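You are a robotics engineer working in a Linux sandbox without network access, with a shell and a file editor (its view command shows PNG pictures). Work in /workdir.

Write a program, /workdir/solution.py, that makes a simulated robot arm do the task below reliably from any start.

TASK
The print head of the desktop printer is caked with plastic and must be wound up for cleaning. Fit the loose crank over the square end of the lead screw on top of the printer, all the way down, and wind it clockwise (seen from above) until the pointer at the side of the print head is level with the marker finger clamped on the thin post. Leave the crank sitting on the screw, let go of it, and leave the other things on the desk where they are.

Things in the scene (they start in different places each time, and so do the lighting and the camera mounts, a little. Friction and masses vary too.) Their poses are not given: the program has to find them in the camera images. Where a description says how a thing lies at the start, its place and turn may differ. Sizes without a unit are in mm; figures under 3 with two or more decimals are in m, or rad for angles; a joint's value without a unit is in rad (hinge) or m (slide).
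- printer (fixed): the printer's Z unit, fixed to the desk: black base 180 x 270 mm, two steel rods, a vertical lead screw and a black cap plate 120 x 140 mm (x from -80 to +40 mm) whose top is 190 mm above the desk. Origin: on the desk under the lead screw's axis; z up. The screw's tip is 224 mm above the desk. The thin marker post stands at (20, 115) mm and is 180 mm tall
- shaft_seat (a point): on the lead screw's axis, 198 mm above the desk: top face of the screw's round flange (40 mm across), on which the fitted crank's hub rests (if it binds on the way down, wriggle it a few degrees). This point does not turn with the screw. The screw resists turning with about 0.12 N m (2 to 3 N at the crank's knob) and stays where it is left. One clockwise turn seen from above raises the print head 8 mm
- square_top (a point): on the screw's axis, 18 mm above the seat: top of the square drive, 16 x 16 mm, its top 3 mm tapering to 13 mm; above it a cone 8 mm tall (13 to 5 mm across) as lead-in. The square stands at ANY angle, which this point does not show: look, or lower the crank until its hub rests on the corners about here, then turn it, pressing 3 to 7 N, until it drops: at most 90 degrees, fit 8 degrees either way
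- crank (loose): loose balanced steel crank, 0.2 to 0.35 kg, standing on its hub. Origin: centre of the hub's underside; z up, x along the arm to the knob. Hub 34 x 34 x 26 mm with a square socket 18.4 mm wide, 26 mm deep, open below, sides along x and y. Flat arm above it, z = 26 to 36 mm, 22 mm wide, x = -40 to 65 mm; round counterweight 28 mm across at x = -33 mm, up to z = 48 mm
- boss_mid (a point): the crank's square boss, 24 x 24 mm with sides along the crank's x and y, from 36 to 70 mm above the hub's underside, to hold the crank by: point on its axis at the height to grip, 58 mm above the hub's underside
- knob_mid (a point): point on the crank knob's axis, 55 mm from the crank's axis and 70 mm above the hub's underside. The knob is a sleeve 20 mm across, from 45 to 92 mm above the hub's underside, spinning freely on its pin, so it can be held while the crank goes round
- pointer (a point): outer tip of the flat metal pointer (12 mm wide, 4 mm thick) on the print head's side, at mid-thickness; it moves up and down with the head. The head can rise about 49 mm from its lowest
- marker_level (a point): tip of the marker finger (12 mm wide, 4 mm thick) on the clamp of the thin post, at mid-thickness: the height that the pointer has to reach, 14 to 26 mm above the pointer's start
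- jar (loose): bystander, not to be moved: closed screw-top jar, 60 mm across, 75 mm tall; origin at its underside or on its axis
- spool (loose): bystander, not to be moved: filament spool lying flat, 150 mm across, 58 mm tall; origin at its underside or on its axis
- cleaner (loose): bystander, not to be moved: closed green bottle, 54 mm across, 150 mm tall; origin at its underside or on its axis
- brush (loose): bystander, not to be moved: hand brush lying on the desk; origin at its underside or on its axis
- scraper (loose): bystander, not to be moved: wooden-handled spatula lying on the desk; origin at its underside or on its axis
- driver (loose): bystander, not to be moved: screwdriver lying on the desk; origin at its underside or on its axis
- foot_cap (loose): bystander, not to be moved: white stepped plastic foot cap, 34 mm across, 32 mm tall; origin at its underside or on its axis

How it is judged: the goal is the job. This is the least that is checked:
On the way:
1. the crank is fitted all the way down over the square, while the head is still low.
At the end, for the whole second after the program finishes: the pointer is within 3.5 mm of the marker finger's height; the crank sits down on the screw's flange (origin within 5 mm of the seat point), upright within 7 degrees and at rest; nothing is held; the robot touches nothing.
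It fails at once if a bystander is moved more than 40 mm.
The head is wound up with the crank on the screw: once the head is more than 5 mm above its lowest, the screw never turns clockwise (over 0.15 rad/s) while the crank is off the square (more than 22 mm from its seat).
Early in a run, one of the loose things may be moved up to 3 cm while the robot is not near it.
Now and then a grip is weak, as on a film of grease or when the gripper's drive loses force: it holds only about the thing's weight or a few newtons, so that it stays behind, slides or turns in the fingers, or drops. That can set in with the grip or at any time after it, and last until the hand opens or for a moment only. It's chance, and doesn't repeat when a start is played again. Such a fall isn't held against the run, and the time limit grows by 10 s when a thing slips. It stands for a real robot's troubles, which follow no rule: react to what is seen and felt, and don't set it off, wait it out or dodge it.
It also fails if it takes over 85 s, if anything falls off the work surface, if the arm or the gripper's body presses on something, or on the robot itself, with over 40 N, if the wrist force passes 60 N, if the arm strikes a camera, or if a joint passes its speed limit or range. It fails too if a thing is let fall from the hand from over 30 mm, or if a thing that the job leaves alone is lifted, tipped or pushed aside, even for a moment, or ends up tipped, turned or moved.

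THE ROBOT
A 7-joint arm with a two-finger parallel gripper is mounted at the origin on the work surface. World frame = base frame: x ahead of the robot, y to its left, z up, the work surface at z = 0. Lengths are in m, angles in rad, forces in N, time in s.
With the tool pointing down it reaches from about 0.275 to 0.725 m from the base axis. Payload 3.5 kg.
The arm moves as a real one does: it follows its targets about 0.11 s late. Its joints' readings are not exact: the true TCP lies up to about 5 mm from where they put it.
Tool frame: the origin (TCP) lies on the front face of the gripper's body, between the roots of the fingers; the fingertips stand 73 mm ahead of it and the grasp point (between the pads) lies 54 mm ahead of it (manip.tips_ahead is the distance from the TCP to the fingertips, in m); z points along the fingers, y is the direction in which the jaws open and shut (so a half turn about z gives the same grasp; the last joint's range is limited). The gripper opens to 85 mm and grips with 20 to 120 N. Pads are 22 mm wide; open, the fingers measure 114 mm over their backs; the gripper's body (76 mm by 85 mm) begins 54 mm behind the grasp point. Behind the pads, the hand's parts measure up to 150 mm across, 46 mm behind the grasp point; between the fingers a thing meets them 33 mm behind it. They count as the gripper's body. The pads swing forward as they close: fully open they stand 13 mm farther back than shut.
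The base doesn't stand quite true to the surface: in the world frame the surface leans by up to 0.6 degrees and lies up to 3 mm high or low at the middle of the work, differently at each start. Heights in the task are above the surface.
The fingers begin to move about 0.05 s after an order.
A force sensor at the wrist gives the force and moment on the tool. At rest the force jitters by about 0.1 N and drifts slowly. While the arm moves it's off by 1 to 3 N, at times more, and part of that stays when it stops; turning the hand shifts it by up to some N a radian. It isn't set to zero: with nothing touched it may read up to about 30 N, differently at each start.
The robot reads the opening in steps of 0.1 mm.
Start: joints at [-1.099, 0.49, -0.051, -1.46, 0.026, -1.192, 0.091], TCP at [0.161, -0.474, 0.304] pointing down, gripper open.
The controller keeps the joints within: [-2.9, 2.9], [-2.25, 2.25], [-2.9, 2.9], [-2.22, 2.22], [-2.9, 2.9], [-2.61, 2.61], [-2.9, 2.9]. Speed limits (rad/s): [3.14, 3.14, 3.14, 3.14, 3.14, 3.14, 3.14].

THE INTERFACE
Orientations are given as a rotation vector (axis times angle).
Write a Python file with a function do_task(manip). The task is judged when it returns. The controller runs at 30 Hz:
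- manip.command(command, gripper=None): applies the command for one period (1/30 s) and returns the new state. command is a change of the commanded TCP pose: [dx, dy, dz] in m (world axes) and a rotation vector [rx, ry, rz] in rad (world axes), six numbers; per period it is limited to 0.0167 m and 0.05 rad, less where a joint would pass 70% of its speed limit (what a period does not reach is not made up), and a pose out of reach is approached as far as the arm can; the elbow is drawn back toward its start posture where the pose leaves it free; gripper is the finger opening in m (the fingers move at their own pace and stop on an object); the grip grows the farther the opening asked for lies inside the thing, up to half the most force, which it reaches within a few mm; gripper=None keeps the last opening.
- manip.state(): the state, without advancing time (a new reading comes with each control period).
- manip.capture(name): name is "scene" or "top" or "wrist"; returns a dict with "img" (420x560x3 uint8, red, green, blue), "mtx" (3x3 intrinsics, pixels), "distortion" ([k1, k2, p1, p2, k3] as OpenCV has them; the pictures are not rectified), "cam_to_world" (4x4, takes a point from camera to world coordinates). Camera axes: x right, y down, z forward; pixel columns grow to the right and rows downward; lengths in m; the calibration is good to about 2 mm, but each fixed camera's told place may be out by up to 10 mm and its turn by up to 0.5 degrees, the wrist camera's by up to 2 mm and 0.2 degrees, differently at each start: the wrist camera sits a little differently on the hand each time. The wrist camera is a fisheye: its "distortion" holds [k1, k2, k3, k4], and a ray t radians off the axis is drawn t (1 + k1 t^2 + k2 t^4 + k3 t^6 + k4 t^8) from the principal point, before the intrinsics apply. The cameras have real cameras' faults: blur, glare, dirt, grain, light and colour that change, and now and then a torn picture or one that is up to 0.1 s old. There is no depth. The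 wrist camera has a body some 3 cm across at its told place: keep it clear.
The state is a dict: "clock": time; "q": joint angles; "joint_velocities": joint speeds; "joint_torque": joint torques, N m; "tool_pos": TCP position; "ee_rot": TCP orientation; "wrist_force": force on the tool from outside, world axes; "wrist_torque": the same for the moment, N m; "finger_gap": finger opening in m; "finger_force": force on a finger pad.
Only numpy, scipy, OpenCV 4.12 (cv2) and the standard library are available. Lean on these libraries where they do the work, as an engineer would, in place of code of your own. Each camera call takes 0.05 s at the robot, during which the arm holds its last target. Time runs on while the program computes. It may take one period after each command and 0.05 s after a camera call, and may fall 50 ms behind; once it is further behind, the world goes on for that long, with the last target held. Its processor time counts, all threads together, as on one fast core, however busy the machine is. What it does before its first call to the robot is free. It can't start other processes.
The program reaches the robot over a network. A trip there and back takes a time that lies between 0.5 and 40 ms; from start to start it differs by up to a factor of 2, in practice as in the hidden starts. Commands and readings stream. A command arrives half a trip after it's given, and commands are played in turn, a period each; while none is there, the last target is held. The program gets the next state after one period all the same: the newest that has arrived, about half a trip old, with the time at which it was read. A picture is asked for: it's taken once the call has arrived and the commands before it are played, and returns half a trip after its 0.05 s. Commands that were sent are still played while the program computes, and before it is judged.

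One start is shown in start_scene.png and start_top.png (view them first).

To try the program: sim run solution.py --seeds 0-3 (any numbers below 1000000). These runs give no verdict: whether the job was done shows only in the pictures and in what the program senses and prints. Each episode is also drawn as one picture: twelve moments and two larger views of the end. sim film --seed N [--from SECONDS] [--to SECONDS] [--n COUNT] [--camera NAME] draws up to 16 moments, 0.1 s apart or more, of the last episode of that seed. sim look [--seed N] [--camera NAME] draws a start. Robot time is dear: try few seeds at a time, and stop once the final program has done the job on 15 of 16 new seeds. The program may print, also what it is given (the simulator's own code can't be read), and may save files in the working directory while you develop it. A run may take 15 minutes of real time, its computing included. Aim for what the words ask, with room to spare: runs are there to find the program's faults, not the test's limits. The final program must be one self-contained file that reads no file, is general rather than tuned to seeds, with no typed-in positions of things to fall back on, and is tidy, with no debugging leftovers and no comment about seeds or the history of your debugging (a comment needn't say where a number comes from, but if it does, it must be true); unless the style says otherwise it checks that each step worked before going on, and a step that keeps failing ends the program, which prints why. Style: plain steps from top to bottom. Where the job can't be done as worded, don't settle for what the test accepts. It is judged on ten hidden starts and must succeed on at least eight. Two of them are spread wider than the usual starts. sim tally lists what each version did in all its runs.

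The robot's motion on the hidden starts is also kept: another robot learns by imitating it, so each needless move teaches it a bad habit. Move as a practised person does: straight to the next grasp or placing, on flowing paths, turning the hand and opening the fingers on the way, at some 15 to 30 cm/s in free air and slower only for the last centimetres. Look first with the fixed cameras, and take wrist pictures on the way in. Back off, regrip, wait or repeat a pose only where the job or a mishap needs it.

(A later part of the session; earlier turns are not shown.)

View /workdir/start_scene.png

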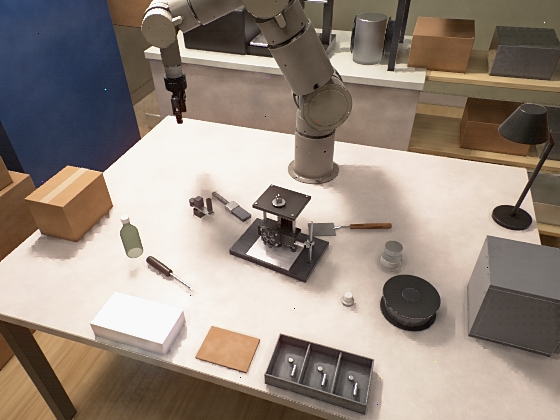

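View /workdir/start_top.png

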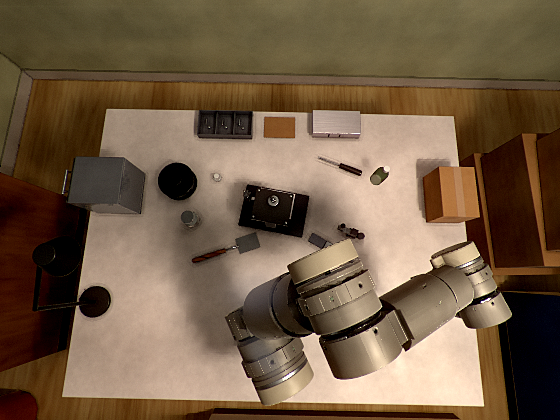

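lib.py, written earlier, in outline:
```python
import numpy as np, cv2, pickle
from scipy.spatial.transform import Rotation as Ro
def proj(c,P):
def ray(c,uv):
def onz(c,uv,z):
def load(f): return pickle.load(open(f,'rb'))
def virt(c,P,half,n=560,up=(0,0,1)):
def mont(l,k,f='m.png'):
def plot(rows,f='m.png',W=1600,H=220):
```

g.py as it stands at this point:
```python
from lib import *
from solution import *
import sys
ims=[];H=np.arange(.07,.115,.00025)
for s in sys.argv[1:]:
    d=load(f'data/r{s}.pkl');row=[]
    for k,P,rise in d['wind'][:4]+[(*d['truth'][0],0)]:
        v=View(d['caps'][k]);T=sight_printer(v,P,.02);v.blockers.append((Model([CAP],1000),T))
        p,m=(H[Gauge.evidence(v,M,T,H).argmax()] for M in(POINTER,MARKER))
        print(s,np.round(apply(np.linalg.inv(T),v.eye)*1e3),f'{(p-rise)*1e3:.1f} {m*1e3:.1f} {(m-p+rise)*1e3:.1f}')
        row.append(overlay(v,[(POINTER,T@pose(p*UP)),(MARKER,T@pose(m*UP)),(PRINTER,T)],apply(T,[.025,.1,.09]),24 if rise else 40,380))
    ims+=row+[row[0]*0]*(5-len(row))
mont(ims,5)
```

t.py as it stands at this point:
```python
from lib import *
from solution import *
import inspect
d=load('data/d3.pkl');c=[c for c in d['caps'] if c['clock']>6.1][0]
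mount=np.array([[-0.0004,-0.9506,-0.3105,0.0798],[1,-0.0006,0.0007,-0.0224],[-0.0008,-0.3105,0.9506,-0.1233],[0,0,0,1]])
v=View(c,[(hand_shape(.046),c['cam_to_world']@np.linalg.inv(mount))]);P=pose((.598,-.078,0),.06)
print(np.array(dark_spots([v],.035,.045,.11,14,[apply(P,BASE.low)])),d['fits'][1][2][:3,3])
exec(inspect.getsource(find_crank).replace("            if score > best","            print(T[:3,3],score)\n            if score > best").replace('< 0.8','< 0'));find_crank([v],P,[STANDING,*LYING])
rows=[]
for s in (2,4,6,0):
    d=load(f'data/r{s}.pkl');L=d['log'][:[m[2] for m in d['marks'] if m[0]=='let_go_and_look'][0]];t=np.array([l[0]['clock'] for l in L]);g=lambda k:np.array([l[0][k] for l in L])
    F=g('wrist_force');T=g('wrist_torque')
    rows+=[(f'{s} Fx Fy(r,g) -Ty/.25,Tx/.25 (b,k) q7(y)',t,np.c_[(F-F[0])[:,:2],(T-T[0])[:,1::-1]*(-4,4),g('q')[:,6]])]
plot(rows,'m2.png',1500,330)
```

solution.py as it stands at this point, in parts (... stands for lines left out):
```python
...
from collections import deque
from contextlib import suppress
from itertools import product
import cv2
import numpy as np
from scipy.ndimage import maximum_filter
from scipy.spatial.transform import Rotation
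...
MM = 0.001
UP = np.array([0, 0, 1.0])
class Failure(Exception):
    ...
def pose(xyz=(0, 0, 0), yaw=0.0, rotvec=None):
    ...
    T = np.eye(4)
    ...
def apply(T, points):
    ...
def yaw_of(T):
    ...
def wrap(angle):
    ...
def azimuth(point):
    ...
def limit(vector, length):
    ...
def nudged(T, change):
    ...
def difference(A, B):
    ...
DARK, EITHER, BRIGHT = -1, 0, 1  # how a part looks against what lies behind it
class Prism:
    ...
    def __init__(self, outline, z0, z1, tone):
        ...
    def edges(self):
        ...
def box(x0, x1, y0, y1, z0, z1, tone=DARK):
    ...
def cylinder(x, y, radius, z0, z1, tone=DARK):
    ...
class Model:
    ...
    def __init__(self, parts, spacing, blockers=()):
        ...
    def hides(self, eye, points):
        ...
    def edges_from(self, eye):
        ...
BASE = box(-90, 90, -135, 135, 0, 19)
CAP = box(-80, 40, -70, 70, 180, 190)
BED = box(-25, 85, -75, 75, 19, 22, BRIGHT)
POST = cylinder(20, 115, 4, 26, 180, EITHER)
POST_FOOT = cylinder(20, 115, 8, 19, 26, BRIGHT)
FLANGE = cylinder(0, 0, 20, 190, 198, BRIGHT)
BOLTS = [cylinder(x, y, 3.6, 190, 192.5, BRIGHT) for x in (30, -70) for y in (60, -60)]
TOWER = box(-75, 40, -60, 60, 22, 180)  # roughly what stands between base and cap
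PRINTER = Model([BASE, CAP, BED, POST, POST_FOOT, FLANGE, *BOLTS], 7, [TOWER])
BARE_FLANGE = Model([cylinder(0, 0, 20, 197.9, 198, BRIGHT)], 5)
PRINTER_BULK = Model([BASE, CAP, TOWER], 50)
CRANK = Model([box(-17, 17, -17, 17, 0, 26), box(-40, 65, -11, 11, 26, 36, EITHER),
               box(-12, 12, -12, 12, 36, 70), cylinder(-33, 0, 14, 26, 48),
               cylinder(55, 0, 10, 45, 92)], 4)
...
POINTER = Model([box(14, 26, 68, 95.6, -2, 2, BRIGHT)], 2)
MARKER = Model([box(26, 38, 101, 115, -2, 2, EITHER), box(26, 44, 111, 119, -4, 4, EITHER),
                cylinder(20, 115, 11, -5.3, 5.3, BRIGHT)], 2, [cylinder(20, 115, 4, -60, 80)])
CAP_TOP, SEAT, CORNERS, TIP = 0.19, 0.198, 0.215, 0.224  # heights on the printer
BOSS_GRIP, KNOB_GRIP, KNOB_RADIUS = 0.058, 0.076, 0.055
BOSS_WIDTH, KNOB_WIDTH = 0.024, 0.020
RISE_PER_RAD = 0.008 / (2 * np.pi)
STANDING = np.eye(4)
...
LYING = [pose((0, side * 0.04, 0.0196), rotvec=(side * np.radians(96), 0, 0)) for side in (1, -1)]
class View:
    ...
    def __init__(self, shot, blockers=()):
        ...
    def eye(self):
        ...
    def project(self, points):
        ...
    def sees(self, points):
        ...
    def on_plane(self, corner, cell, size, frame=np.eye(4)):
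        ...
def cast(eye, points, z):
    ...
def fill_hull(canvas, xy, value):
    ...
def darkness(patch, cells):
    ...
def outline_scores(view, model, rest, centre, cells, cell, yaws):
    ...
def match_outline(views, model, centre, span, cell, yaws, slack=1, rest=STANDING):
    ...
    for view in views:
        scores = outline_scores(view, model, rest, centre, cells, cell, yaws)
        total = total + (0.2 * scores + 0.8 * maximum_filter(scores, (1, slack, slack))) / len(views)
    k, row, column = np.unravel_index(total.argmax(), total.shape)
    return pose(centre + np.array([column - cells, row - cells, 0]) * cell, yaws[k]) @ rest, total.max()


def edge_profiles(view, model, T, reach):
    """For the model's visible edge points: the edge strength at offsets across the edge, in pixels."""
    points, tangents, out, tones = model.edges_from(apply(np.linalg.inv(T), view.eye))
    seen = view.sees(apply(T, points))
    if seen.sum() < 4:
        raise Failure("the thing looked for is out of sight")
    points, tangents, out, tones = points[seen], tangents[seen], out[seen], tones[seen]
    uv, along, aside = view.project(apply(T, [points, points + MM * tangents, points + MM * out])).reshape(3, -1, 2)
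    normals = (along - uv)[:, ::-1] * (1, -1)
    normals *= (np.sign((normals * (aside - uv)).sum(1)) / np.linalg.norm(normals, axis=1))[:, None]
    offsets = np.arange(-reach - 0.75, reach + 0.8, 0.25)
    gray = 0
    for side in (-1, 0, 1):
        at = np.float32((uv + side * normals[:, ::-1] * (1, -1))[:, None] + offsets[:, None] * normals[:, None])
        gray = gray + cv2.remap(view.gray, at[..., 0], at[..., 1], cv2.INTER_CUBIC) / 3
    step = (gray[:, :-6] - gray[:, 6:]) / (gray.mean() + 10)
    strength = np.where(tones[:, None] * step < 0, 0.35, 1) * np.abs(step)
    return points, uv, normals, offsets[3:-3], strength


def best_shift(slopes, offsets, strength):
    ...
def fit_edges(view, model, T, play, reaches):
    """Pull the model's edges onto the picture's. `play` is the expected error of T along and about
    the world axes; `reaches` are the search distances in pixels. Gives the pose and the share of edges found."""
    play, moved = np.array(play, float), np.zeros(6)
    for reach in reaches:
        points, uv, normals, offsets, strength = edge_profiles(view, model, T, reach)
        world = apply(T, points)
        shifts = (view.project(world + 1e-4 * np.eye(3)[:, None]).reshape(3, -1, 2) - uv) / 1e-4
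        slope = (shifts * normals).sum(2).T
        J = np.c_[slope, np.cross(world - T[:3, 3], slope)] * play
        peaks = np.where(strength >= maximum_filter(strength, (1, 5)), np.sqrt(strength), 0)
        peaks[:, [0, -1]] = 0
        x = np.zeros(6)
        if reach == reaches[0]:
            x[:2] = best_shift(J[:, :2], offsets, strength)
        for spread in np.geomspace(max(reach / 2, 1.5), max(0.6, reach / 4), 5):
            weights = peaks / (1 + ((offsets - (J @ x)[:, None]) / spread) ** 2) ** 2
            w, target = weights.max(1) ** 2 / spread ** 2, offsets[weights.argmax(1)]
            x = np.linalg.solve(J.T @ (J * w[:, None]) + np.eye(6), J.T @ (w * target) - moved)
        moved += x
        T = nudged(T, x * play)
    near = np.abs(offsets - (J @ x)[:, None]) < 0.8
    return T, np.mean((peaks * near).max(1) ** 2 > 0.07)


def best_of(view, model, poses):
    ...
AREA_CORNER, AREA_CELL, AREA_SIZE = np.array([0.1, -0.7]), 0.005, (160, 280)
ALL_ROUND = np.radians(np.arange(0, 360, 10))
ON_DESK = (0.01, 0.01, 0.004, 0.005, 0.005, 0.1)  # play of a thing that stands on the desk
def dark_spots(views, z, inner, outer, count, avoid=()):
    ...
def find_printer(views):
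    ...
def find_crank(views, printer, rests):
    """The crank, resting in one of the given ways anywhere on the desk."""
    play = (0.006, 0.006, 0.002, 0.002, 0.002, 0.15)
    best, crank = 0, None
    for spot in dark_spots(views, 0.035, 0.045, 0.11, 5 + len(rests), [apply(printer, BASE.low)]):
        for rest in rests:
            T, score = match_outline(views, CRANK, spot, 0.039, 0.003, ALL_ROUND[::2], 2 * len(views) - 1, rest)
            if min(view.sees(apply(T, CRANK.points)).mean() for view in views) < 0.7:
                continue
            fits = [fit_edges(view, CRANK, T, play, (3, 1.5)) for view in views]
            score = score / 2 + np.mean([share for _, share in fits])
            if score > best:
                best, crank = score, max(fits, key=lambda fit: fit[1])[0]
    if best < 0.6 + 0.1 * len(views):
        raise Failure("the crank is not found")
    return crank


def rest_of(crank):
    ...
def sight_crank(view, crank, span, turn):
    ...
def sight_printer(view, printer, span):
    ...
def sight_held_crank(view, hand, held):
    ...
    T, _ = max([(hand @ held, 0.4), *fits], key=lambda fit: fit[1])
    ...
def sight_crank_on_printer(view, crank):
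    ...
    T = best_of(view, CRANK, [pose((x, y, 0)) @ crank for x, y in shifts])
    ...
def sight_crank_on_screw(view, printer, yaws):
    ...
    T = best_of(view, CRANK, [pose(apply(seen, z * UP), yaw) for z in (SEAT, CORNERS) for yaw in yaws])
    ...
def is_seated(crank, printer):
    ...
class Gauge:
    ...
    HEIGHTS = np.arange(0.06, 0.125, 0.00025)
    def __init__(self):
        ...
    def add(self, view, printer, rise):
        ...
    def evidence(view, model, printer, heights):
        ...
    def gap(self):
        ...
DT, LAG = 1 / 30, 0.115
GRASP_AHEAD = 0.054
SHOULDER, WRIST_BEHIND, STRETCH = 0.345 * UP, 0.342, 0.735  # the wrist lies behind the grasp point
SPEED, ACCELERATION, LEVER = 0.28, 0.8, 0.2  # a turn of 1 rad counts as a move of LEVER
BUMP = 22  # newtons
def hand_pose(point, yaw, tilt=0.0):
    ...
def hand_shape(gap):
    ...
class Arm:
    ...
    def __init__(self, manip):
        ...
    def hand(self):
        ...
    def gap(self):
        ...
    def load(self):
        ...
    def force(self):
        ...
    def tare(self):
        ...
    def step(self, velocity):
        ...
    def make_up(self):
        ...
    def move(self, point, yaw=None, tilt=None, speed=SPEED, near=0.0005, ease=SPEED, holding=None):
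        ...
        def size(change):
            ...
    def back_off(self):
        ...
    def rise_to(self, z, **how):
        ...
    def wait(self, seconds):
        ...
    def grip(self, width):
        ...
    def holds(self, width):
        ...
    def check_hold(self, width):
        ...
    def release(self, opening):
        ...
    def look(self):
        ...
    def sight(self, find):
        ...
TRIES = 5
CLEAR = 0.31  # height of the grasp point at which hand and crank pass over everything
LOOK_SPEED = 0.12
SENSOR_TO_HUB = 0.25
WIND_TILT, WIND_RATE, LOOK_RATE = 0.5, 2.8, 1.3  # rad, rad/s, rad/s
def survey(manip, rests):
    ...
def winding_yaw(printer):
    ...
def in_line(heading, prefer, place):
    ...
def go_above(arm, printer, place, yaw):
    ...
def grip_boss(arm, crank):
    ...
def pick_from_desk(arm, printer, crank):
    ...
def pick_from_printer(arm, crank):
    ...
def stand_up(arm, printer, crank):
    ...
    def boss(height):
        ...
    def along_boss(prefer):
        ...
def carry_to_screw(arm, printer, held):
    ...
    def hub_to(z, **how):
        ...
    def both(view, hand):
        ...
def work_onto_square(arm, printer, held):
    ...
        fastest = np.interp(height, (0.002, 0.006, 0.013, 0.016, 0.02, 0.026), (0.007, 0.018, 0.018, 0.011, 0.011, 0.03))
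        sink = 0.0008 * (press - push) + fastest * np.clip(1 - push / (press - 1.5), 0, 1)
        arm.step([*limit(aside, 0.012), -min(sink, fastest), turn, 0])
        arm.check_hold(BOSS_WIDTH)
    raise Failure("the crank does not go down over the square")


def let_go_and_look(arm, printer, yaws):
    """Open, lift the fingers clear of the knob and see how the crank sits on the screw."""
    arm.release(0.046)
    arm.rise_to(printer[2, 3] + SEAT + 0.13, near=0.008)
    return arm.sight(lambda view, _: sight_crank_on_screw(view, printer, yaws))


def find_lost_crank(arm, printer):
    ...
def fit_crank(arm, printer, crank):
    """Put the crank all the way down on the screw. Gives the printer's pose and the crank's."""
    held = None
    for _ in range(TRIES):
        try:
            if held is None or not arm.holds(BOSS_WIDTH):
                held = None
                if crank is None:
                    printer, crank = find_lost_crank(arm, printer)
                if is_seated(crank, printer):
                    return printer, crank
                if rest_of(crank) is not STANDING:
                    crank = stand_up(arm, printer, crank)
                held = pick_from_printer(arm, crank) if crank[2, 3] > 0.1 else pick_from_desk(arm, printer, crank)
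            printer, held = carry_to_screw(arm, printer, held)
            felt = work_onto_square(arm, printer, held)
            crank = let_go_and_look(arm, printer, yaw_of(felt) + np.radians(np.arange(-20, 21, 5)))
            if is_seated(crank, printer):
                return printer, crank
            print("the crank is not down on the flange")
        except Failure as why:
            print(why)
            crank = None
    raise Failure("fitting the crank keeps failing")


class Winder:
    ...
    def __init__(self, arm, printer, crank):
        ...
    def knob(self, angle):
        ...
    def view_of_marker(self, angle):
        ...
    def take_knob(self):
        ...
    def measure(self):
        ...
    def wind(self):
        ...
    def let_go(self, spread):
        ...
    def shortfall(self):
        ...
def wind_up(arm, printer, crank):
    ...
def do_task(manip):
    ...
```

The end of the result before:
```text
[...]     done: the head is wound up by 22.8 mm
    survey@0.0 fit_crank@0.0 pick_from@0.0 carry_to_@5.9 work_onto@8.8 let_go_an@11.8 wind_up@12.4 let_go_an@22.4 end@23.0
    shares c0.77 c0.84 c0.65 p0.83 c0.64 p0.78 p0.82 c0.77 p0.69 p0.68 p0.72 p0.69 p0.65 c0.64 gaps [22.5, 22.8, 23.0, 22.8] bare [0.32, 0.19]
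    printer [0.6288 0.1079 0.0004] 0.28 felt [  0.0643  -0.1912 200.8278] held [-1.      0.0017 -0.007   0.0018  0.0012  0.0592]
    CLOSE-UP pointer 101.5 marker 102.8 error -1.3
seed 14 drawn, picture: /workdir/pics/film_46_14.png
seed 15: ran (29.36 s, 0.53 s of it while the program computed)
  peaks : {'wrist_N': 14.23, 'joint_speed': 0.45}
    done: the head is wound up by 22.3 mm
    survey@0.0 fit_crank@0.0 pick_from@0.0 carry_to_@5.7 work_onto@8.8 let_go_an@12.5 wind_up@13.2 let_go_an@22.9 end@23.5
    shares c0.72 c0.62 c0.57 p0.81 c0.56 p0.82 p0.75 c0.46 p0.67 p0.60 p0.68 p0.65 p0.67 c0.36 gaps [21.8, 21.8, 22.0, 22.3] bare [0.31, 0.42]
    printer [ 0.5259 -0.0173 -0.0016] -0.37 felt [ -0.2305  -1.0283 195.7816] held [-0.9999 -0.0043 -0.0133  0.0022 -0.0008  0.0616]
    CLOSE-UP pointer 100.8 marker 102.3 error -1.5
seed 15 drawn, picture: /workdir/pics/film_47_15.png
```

```bash
cd /workdir; cp data/r8.pkl data/d8.pkl; cat > t.py <<'E'
from lib import *
from solution import *
import inspect
d=load('data/d8.pkl');ims=[]
mount=np.array([[-0.0004,-0.9506,-0.3105,0.0798],[1,-0.0006,0.0007,-0.0224],[-0.0008,-0.3105,0.9506,-0.1233],[0,0,0,1]])
exec(inspect.getsource(find_crank).replace("            if score > best","            print(T[:3,3],score)\n            if score > best").replace('best < 0.6','best < -1'))
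for t0 in (4.8,14.2):
    c=[c for c in d['caps'] if c['clock']>t0][0];ims.append(c['img'][...,::-1])
    v=View(c,[(hand_shape(.046),c['cam_to_world']@np.linalg.inv(mount))]);P=pose((.56,.04,0),-.16)
    print(np.array(dark_spots([v],.035,.045,.11,8,[apply(P,BASE.low)])),d['fits'][2][2][:3,3]);find_crank([v],P,[STANDING])
ims.append(load('data/r2.pkl')['caps'][3]['img'][...,::-1]);mont(ims,3)
rows=[]
for s,a,b in(('d8',4,5.2),('d8',13.4,14.6),('r2',15.5,18)):
    L=[l for l in load(f'data/{s}.pkl')['log'] if a<l[0]['clock']<b];t=np.array([l[0]['clock'] for l in L]);g=lambda k:np.array([l[0][k] for l in L])
    rows.append((s+' ff gap z Fz',t,np.c_[g('finger_force'),g('finger_gap')*1e3,(g('tool_pos')-g('tool_pos')[0])[:,2]*1e3,(g('wrist_force')-g('wrist_force')[0])[:,2]]))
plot(rows,'m2.png',1200,260)
E
python3 t.py
```

View /workdir/m.png

View /workdir/m2.png

```text
[[ 0.515 -0.22   0.   ]
 [ 0.66  -0.265  0.   ]
 [ 0.37  -0.13   0.   ]
 [ 0.695  0.2    0.   ]
 [ 0.345 -0.245  0.   ]
 [ 0.52  -0.175  0.   ]
 [ 0.68   0.095  0.   ]
 [ 0.685  0.14   0.   ]] [ 0.5112 -0.2282 -0.0006]
[ 0.518 -0.226  0.   ] 0.6114947236260992
[ 0.373 -0.154  0.   ] 0.3658355555810262
[0.686 0.185 0.   ] 0.28114441689990816
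[ 0.351 -0.248  0.   ] 0.37366400930616595
[ 0.517 -0.208  0.   ] 0.49811592934725113
[[ 0.515 -0.21   0.   ]
 [ 0.66  -0.265  0.   ]
 [ 0.37  -0.13   0.   ]
 [ 0.7    0.205  0.   ]
 [ 0.345 -0.235  0.   ]
 [ 0.69   0.16   0.   ]
 [ 0.68   0.09   0.   ]
 [ 0.52  -0.255  0.   ]] [ 0.5112 -0.2282 -0.0006]
[ 0.518 -0.228  0.   ] 0.619337678218203
[ 0.373 -0.154  0.   ] 0.3904768911771899
[ 0.351 -0.247  0.   ] 0.39234365006287897
[0.687 0.181 0.   ] 0.25681114736057464
```

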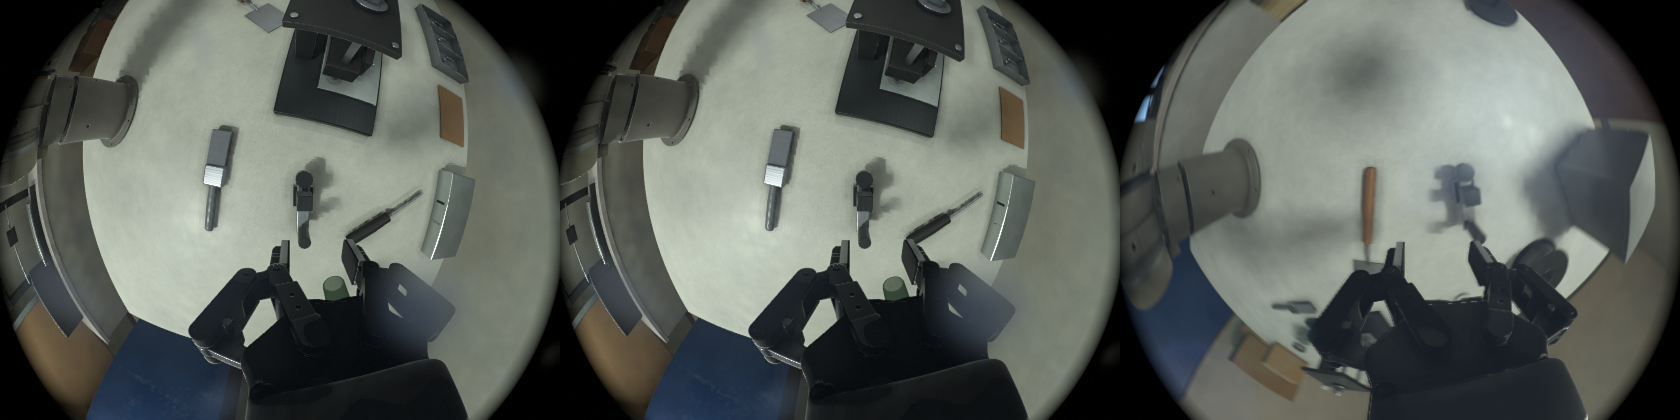

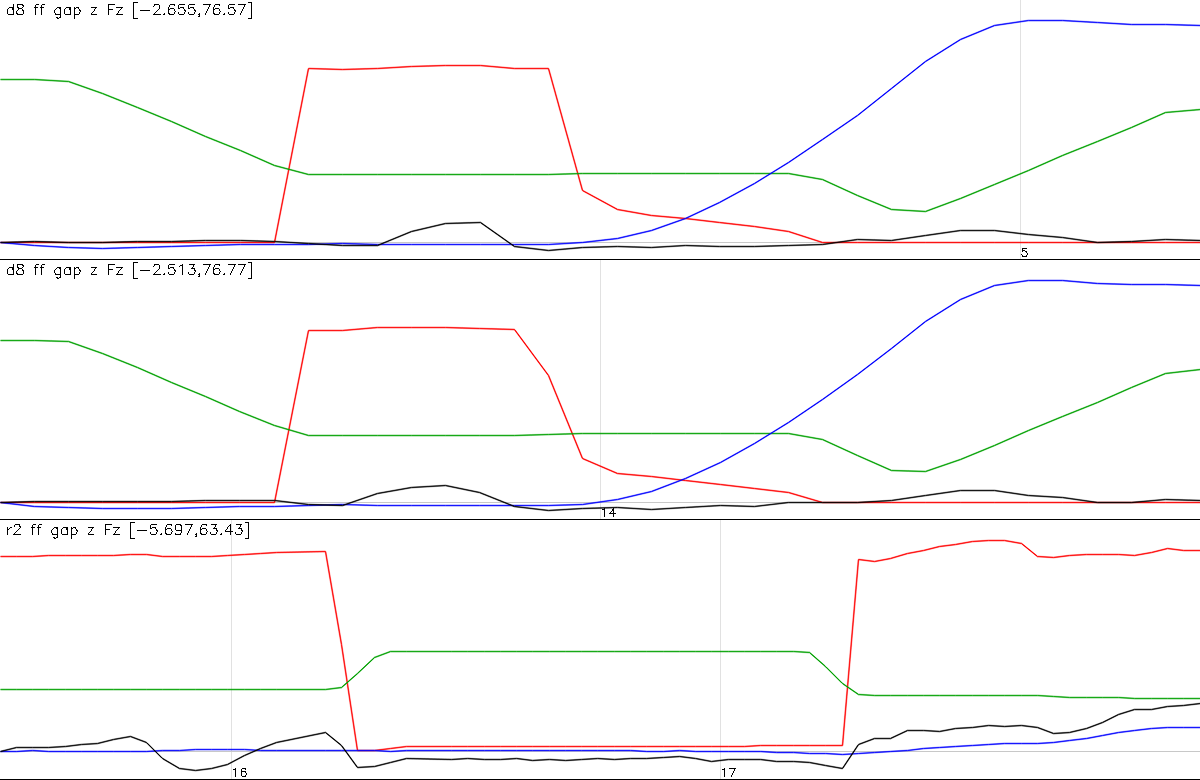

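```bash
cd /workdir; mkdir -p gd; for s in 4 6 8 10 12 13 14 15; do cp data/r$s.pkl gd/; done; sed -i 's#data/r{s}#gd/r{s}#' g.py; python3 g.py 10 15 14 13 6
```

View /workdir/m.png

```text
10 [-163.   76.  350.] 82.1 102.3 20.1
10 [-160.   89.  350.] 81.8 101.8 19.9
10 [-163.   77.  351.] 82.1 102.3 20.1
10 [-160.   90.  351.] 81.8 102.0 20.2
10 [-74. 108. 241.] 99.0 101.8 2.8
15 [-161.   82.  349.] 80.8 102.8 21.9
15 [-157.   96.  349.] 80.7 102.8 22.0
15 [-161.   82.  350.] 80.5 103.3 22.7
15 [-156.   96.  349.] 80.9 103.0 22.1
15 [-75. 111. 241.] 101.0 102.3 1.3
14 [-162.   79.  349.] 79.2 102.0 22.8
14 [-159.   92.  350.] 78.9 102.3 23.3
14 [-163.   80.  349.] 79.9 102.5 22.6
14 [-160.   92.  348.] 80.4 102.8 22.3
14 [-71. 108. 239.] 101.3 102.0 0.8
13 [-154.   98.  350.] 81.3 101.0 19.7
13 [-163.   77.  350.] 81.3 101.0 19.7
13 [-159.   90.  350.] 80.2 101.0 20.8
13 [-164.   74.  350.] 79.6 101.0 21.4
13 [-72. 113. 241.] 101.3 100.8 -0.5
6 [-161.   81.  347.] 82.9 101.5 18.6
6 [-155.   99.  347.] 85.1 101.5 16.4
6 [-160.   86.  347.] 81.7 102.0 20.3
6 [-155.   99.  348.] 84.6 101.5 16.9
6 [-73. 112. 239.] 101.0 101.5 0.5
```

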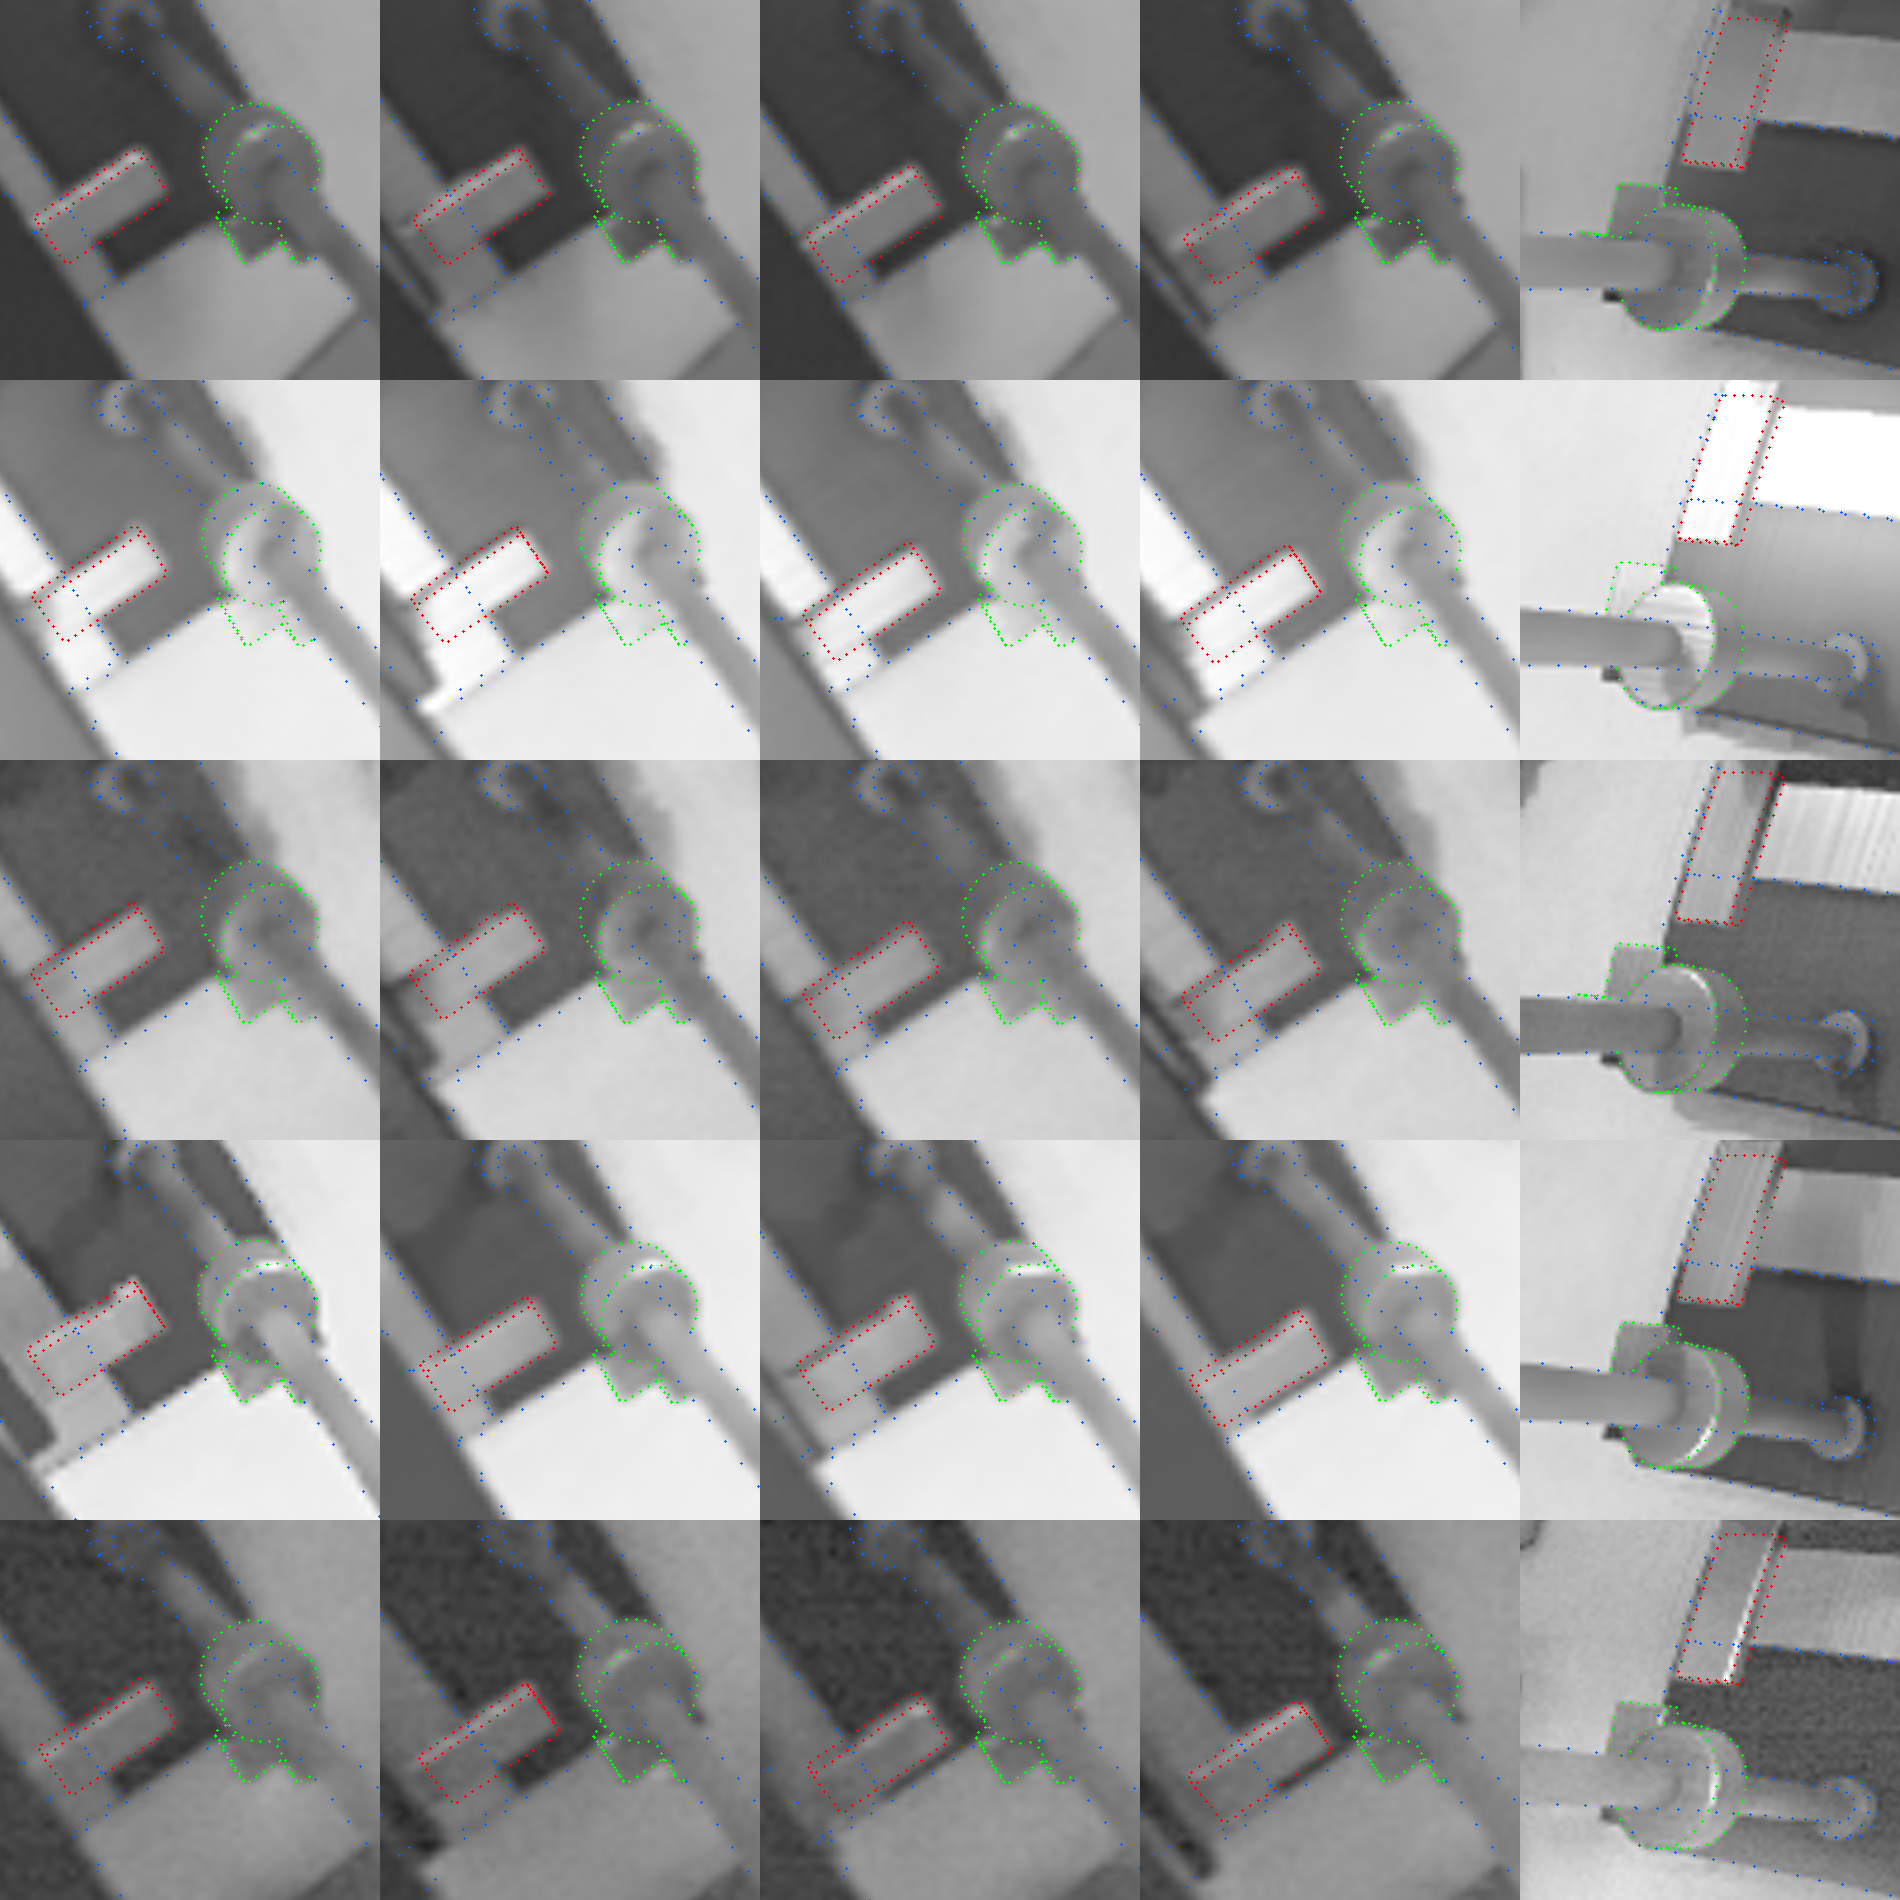

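```bash
cd /workdir; cat > g2.py <<'E'
from lib import *
from solution import *
import solution as S, glob, inspect
H=np.arange(.07,.115,.00025)
src=inspect.getsource(edge_profiles)
def ev(v,T,rise,wrong,sel,M=POINTER):
    ns=dict(vars(S));exec(src.replace('0.35',str(wrong)),ns)
    hs=H+rise;Tm=T@pose(hs.mean()*UP);pts,uv,n,off,st=ns['edge_profiles'](v,M,Tm,16)
    ac=((v.project(apply(Tm,pts+(hs-hs.mean())[:,None,None]*UP)).reshape(len(hs),-1,2)-uv)*n).sum(2)
    E=np.array([np.interp(a,off,np.sqrt(r)) for a,r in zip(ac.T,st)])
    return {k:E[f(pts)].mean(0) for k,f in sel.items()}
sel=dict(all=lambda p:p[:,0]>0,far=lambda p:p[:,0]>.0259,crease=lambda p:(p[:,0]<.0141)&(p[:,2]>.0019),low=lambda p:(p[:,0]<.0141)&(p[:,2]<-.0019))
R=[]
for f in sorted(glob.glob('gd/*.pkl')):
    d=load(f)
    if not d['truth']:continue
    A={};Mk=0
    for k,P,rise in d['wind'][:4]:
        v=View(d['caps'][k]);T=sight_printer(v,P,.02);v.blockers.append((Model([CAP],1000),T))
        for w in(.35,0):
            for n,e in ev(v,T,rise,w,sel).items():A[n,w]=A.get((n,w),0)+e
        Mk=Mk+Gauge.evidence(v,MARKER,T,H)
    k,P=d['truth'][0];v=View(d['caps'][k])
    T=max((fit_edges(v,PRINTER,P@pose([x,y,0]),(.005,.005,.005,.01,.01,.01),(8,4,2,2)) for x in(-.005,0,.005) for y in(-.005,0,.005)),key=lambda f:f[1])[0]
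    m=H[Gauge.evidence(v,MARKER,T,H).argmax()];e=ev(v,T,0,0,sel);p=H[(e['far']+e['low']*.5).argmax()];p2=H[e['all'].argmax()]
    L=d['log'][:d['n']];a,b=[x[2] for x in d['marks'] if x[0] in('wind_up','let_go_and_look')][-2:]
    g=Gauge();[g.add(View(d['caps'][k]),P,r) for k,P,r in d['wind']];wound=g.gap()
    c=H[A['all',.35].argmax()];near=np.abs(H-c+.001)<.004
    est=[c,H[A['far',0].argmax()],H[(A['far',0]*near).argmax()],H[(A['far',0]+.5*A['low',0]).argmax()],H[(A['far',0]+A['low',0]).argmax()],H[(A['far',0]+.3*A['all',.35]).argmax()]]
    mm=H[Mk.argmax()];true=m-((p+p2)/2-wound);R.append([(mm-x-true)*1e3 for x in est])
    print(f,f'close-up z0 {(p-wound)*1e3:.1f} {(p2-wound)*1e3:.1f} m {m*1e3:.1f}/{mm*1e3:.1f}',np.round(np.array(est)*1e3,1),np.round(R[-1],1))
print(np.mean(R,0),np.std(R,0))
E
python3 g2.py
```

```text
gd/r10.pkl close-up z0 80.8 79.0 m 101.8/102.0 [82.  79.8 79.8 80.8 81.3 79.8] [-1.9  0.4  0.4 -0.6 -1.1  0.4]
gd/r12.pkl close-up z0 79.5 79.5 m 101.3/102.8 [81.3 81.  81.  81.5 81.8 81. ] [-0.3  0.   0.  -0.5 -0.8  0. ]
gd/r13.pkl close-up z0 80.5 80.3 m 100.8/101.0 [80.  80.  80.  80.5 80.8 80. ] [ 0.6  0.6  0.6  0.1 -0.1  0.6]
gd/r14.pkl close-up z0 78.5 78.8 m 102.5/102.3 [79.5 78.3 78.3 79.3 81.  78.5] [-1.1  0.1  0.1 -0.9 -2.6 -0.1]
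gd/r15.pkl close-up z0 56.5 78.5 m 102.3/103.0 [80.8 78.8 78.8 80.8 83.5 78.8] [-12.5 -10.5 -10.5 -12.5 -15.3 -10.5]
gd/r4.pkl close-up z0 63.5 76.3 m 101.8/103.3 [80.8 80.8 80.8 81.  81.8 80.8] [ -9.4  -9.4  -9.4  -9.6 -10.4  -9.4]
gd/r6.pkl close-up z0 65.8 81.8 m 101.3/101.5 [82.3 70.  82.8 83.5 83.8 82.8] [-8.3  4.  -8.8 -9.5 -9.8 -8.8]
gd/r8.pkl close-up z0 79.0 79.0 m 99.0/100.3 [80.  79.3 79.3 79.8 80.  79.3] [0.3 1.  1.  0.5 0.3 1. ]
[-4.0625 -1.7188 -3.3125 -4.125  -4.9688 -3.3438] [4.8149 4.8997 4.8537 5.0583 5.5515 4.8322]
```

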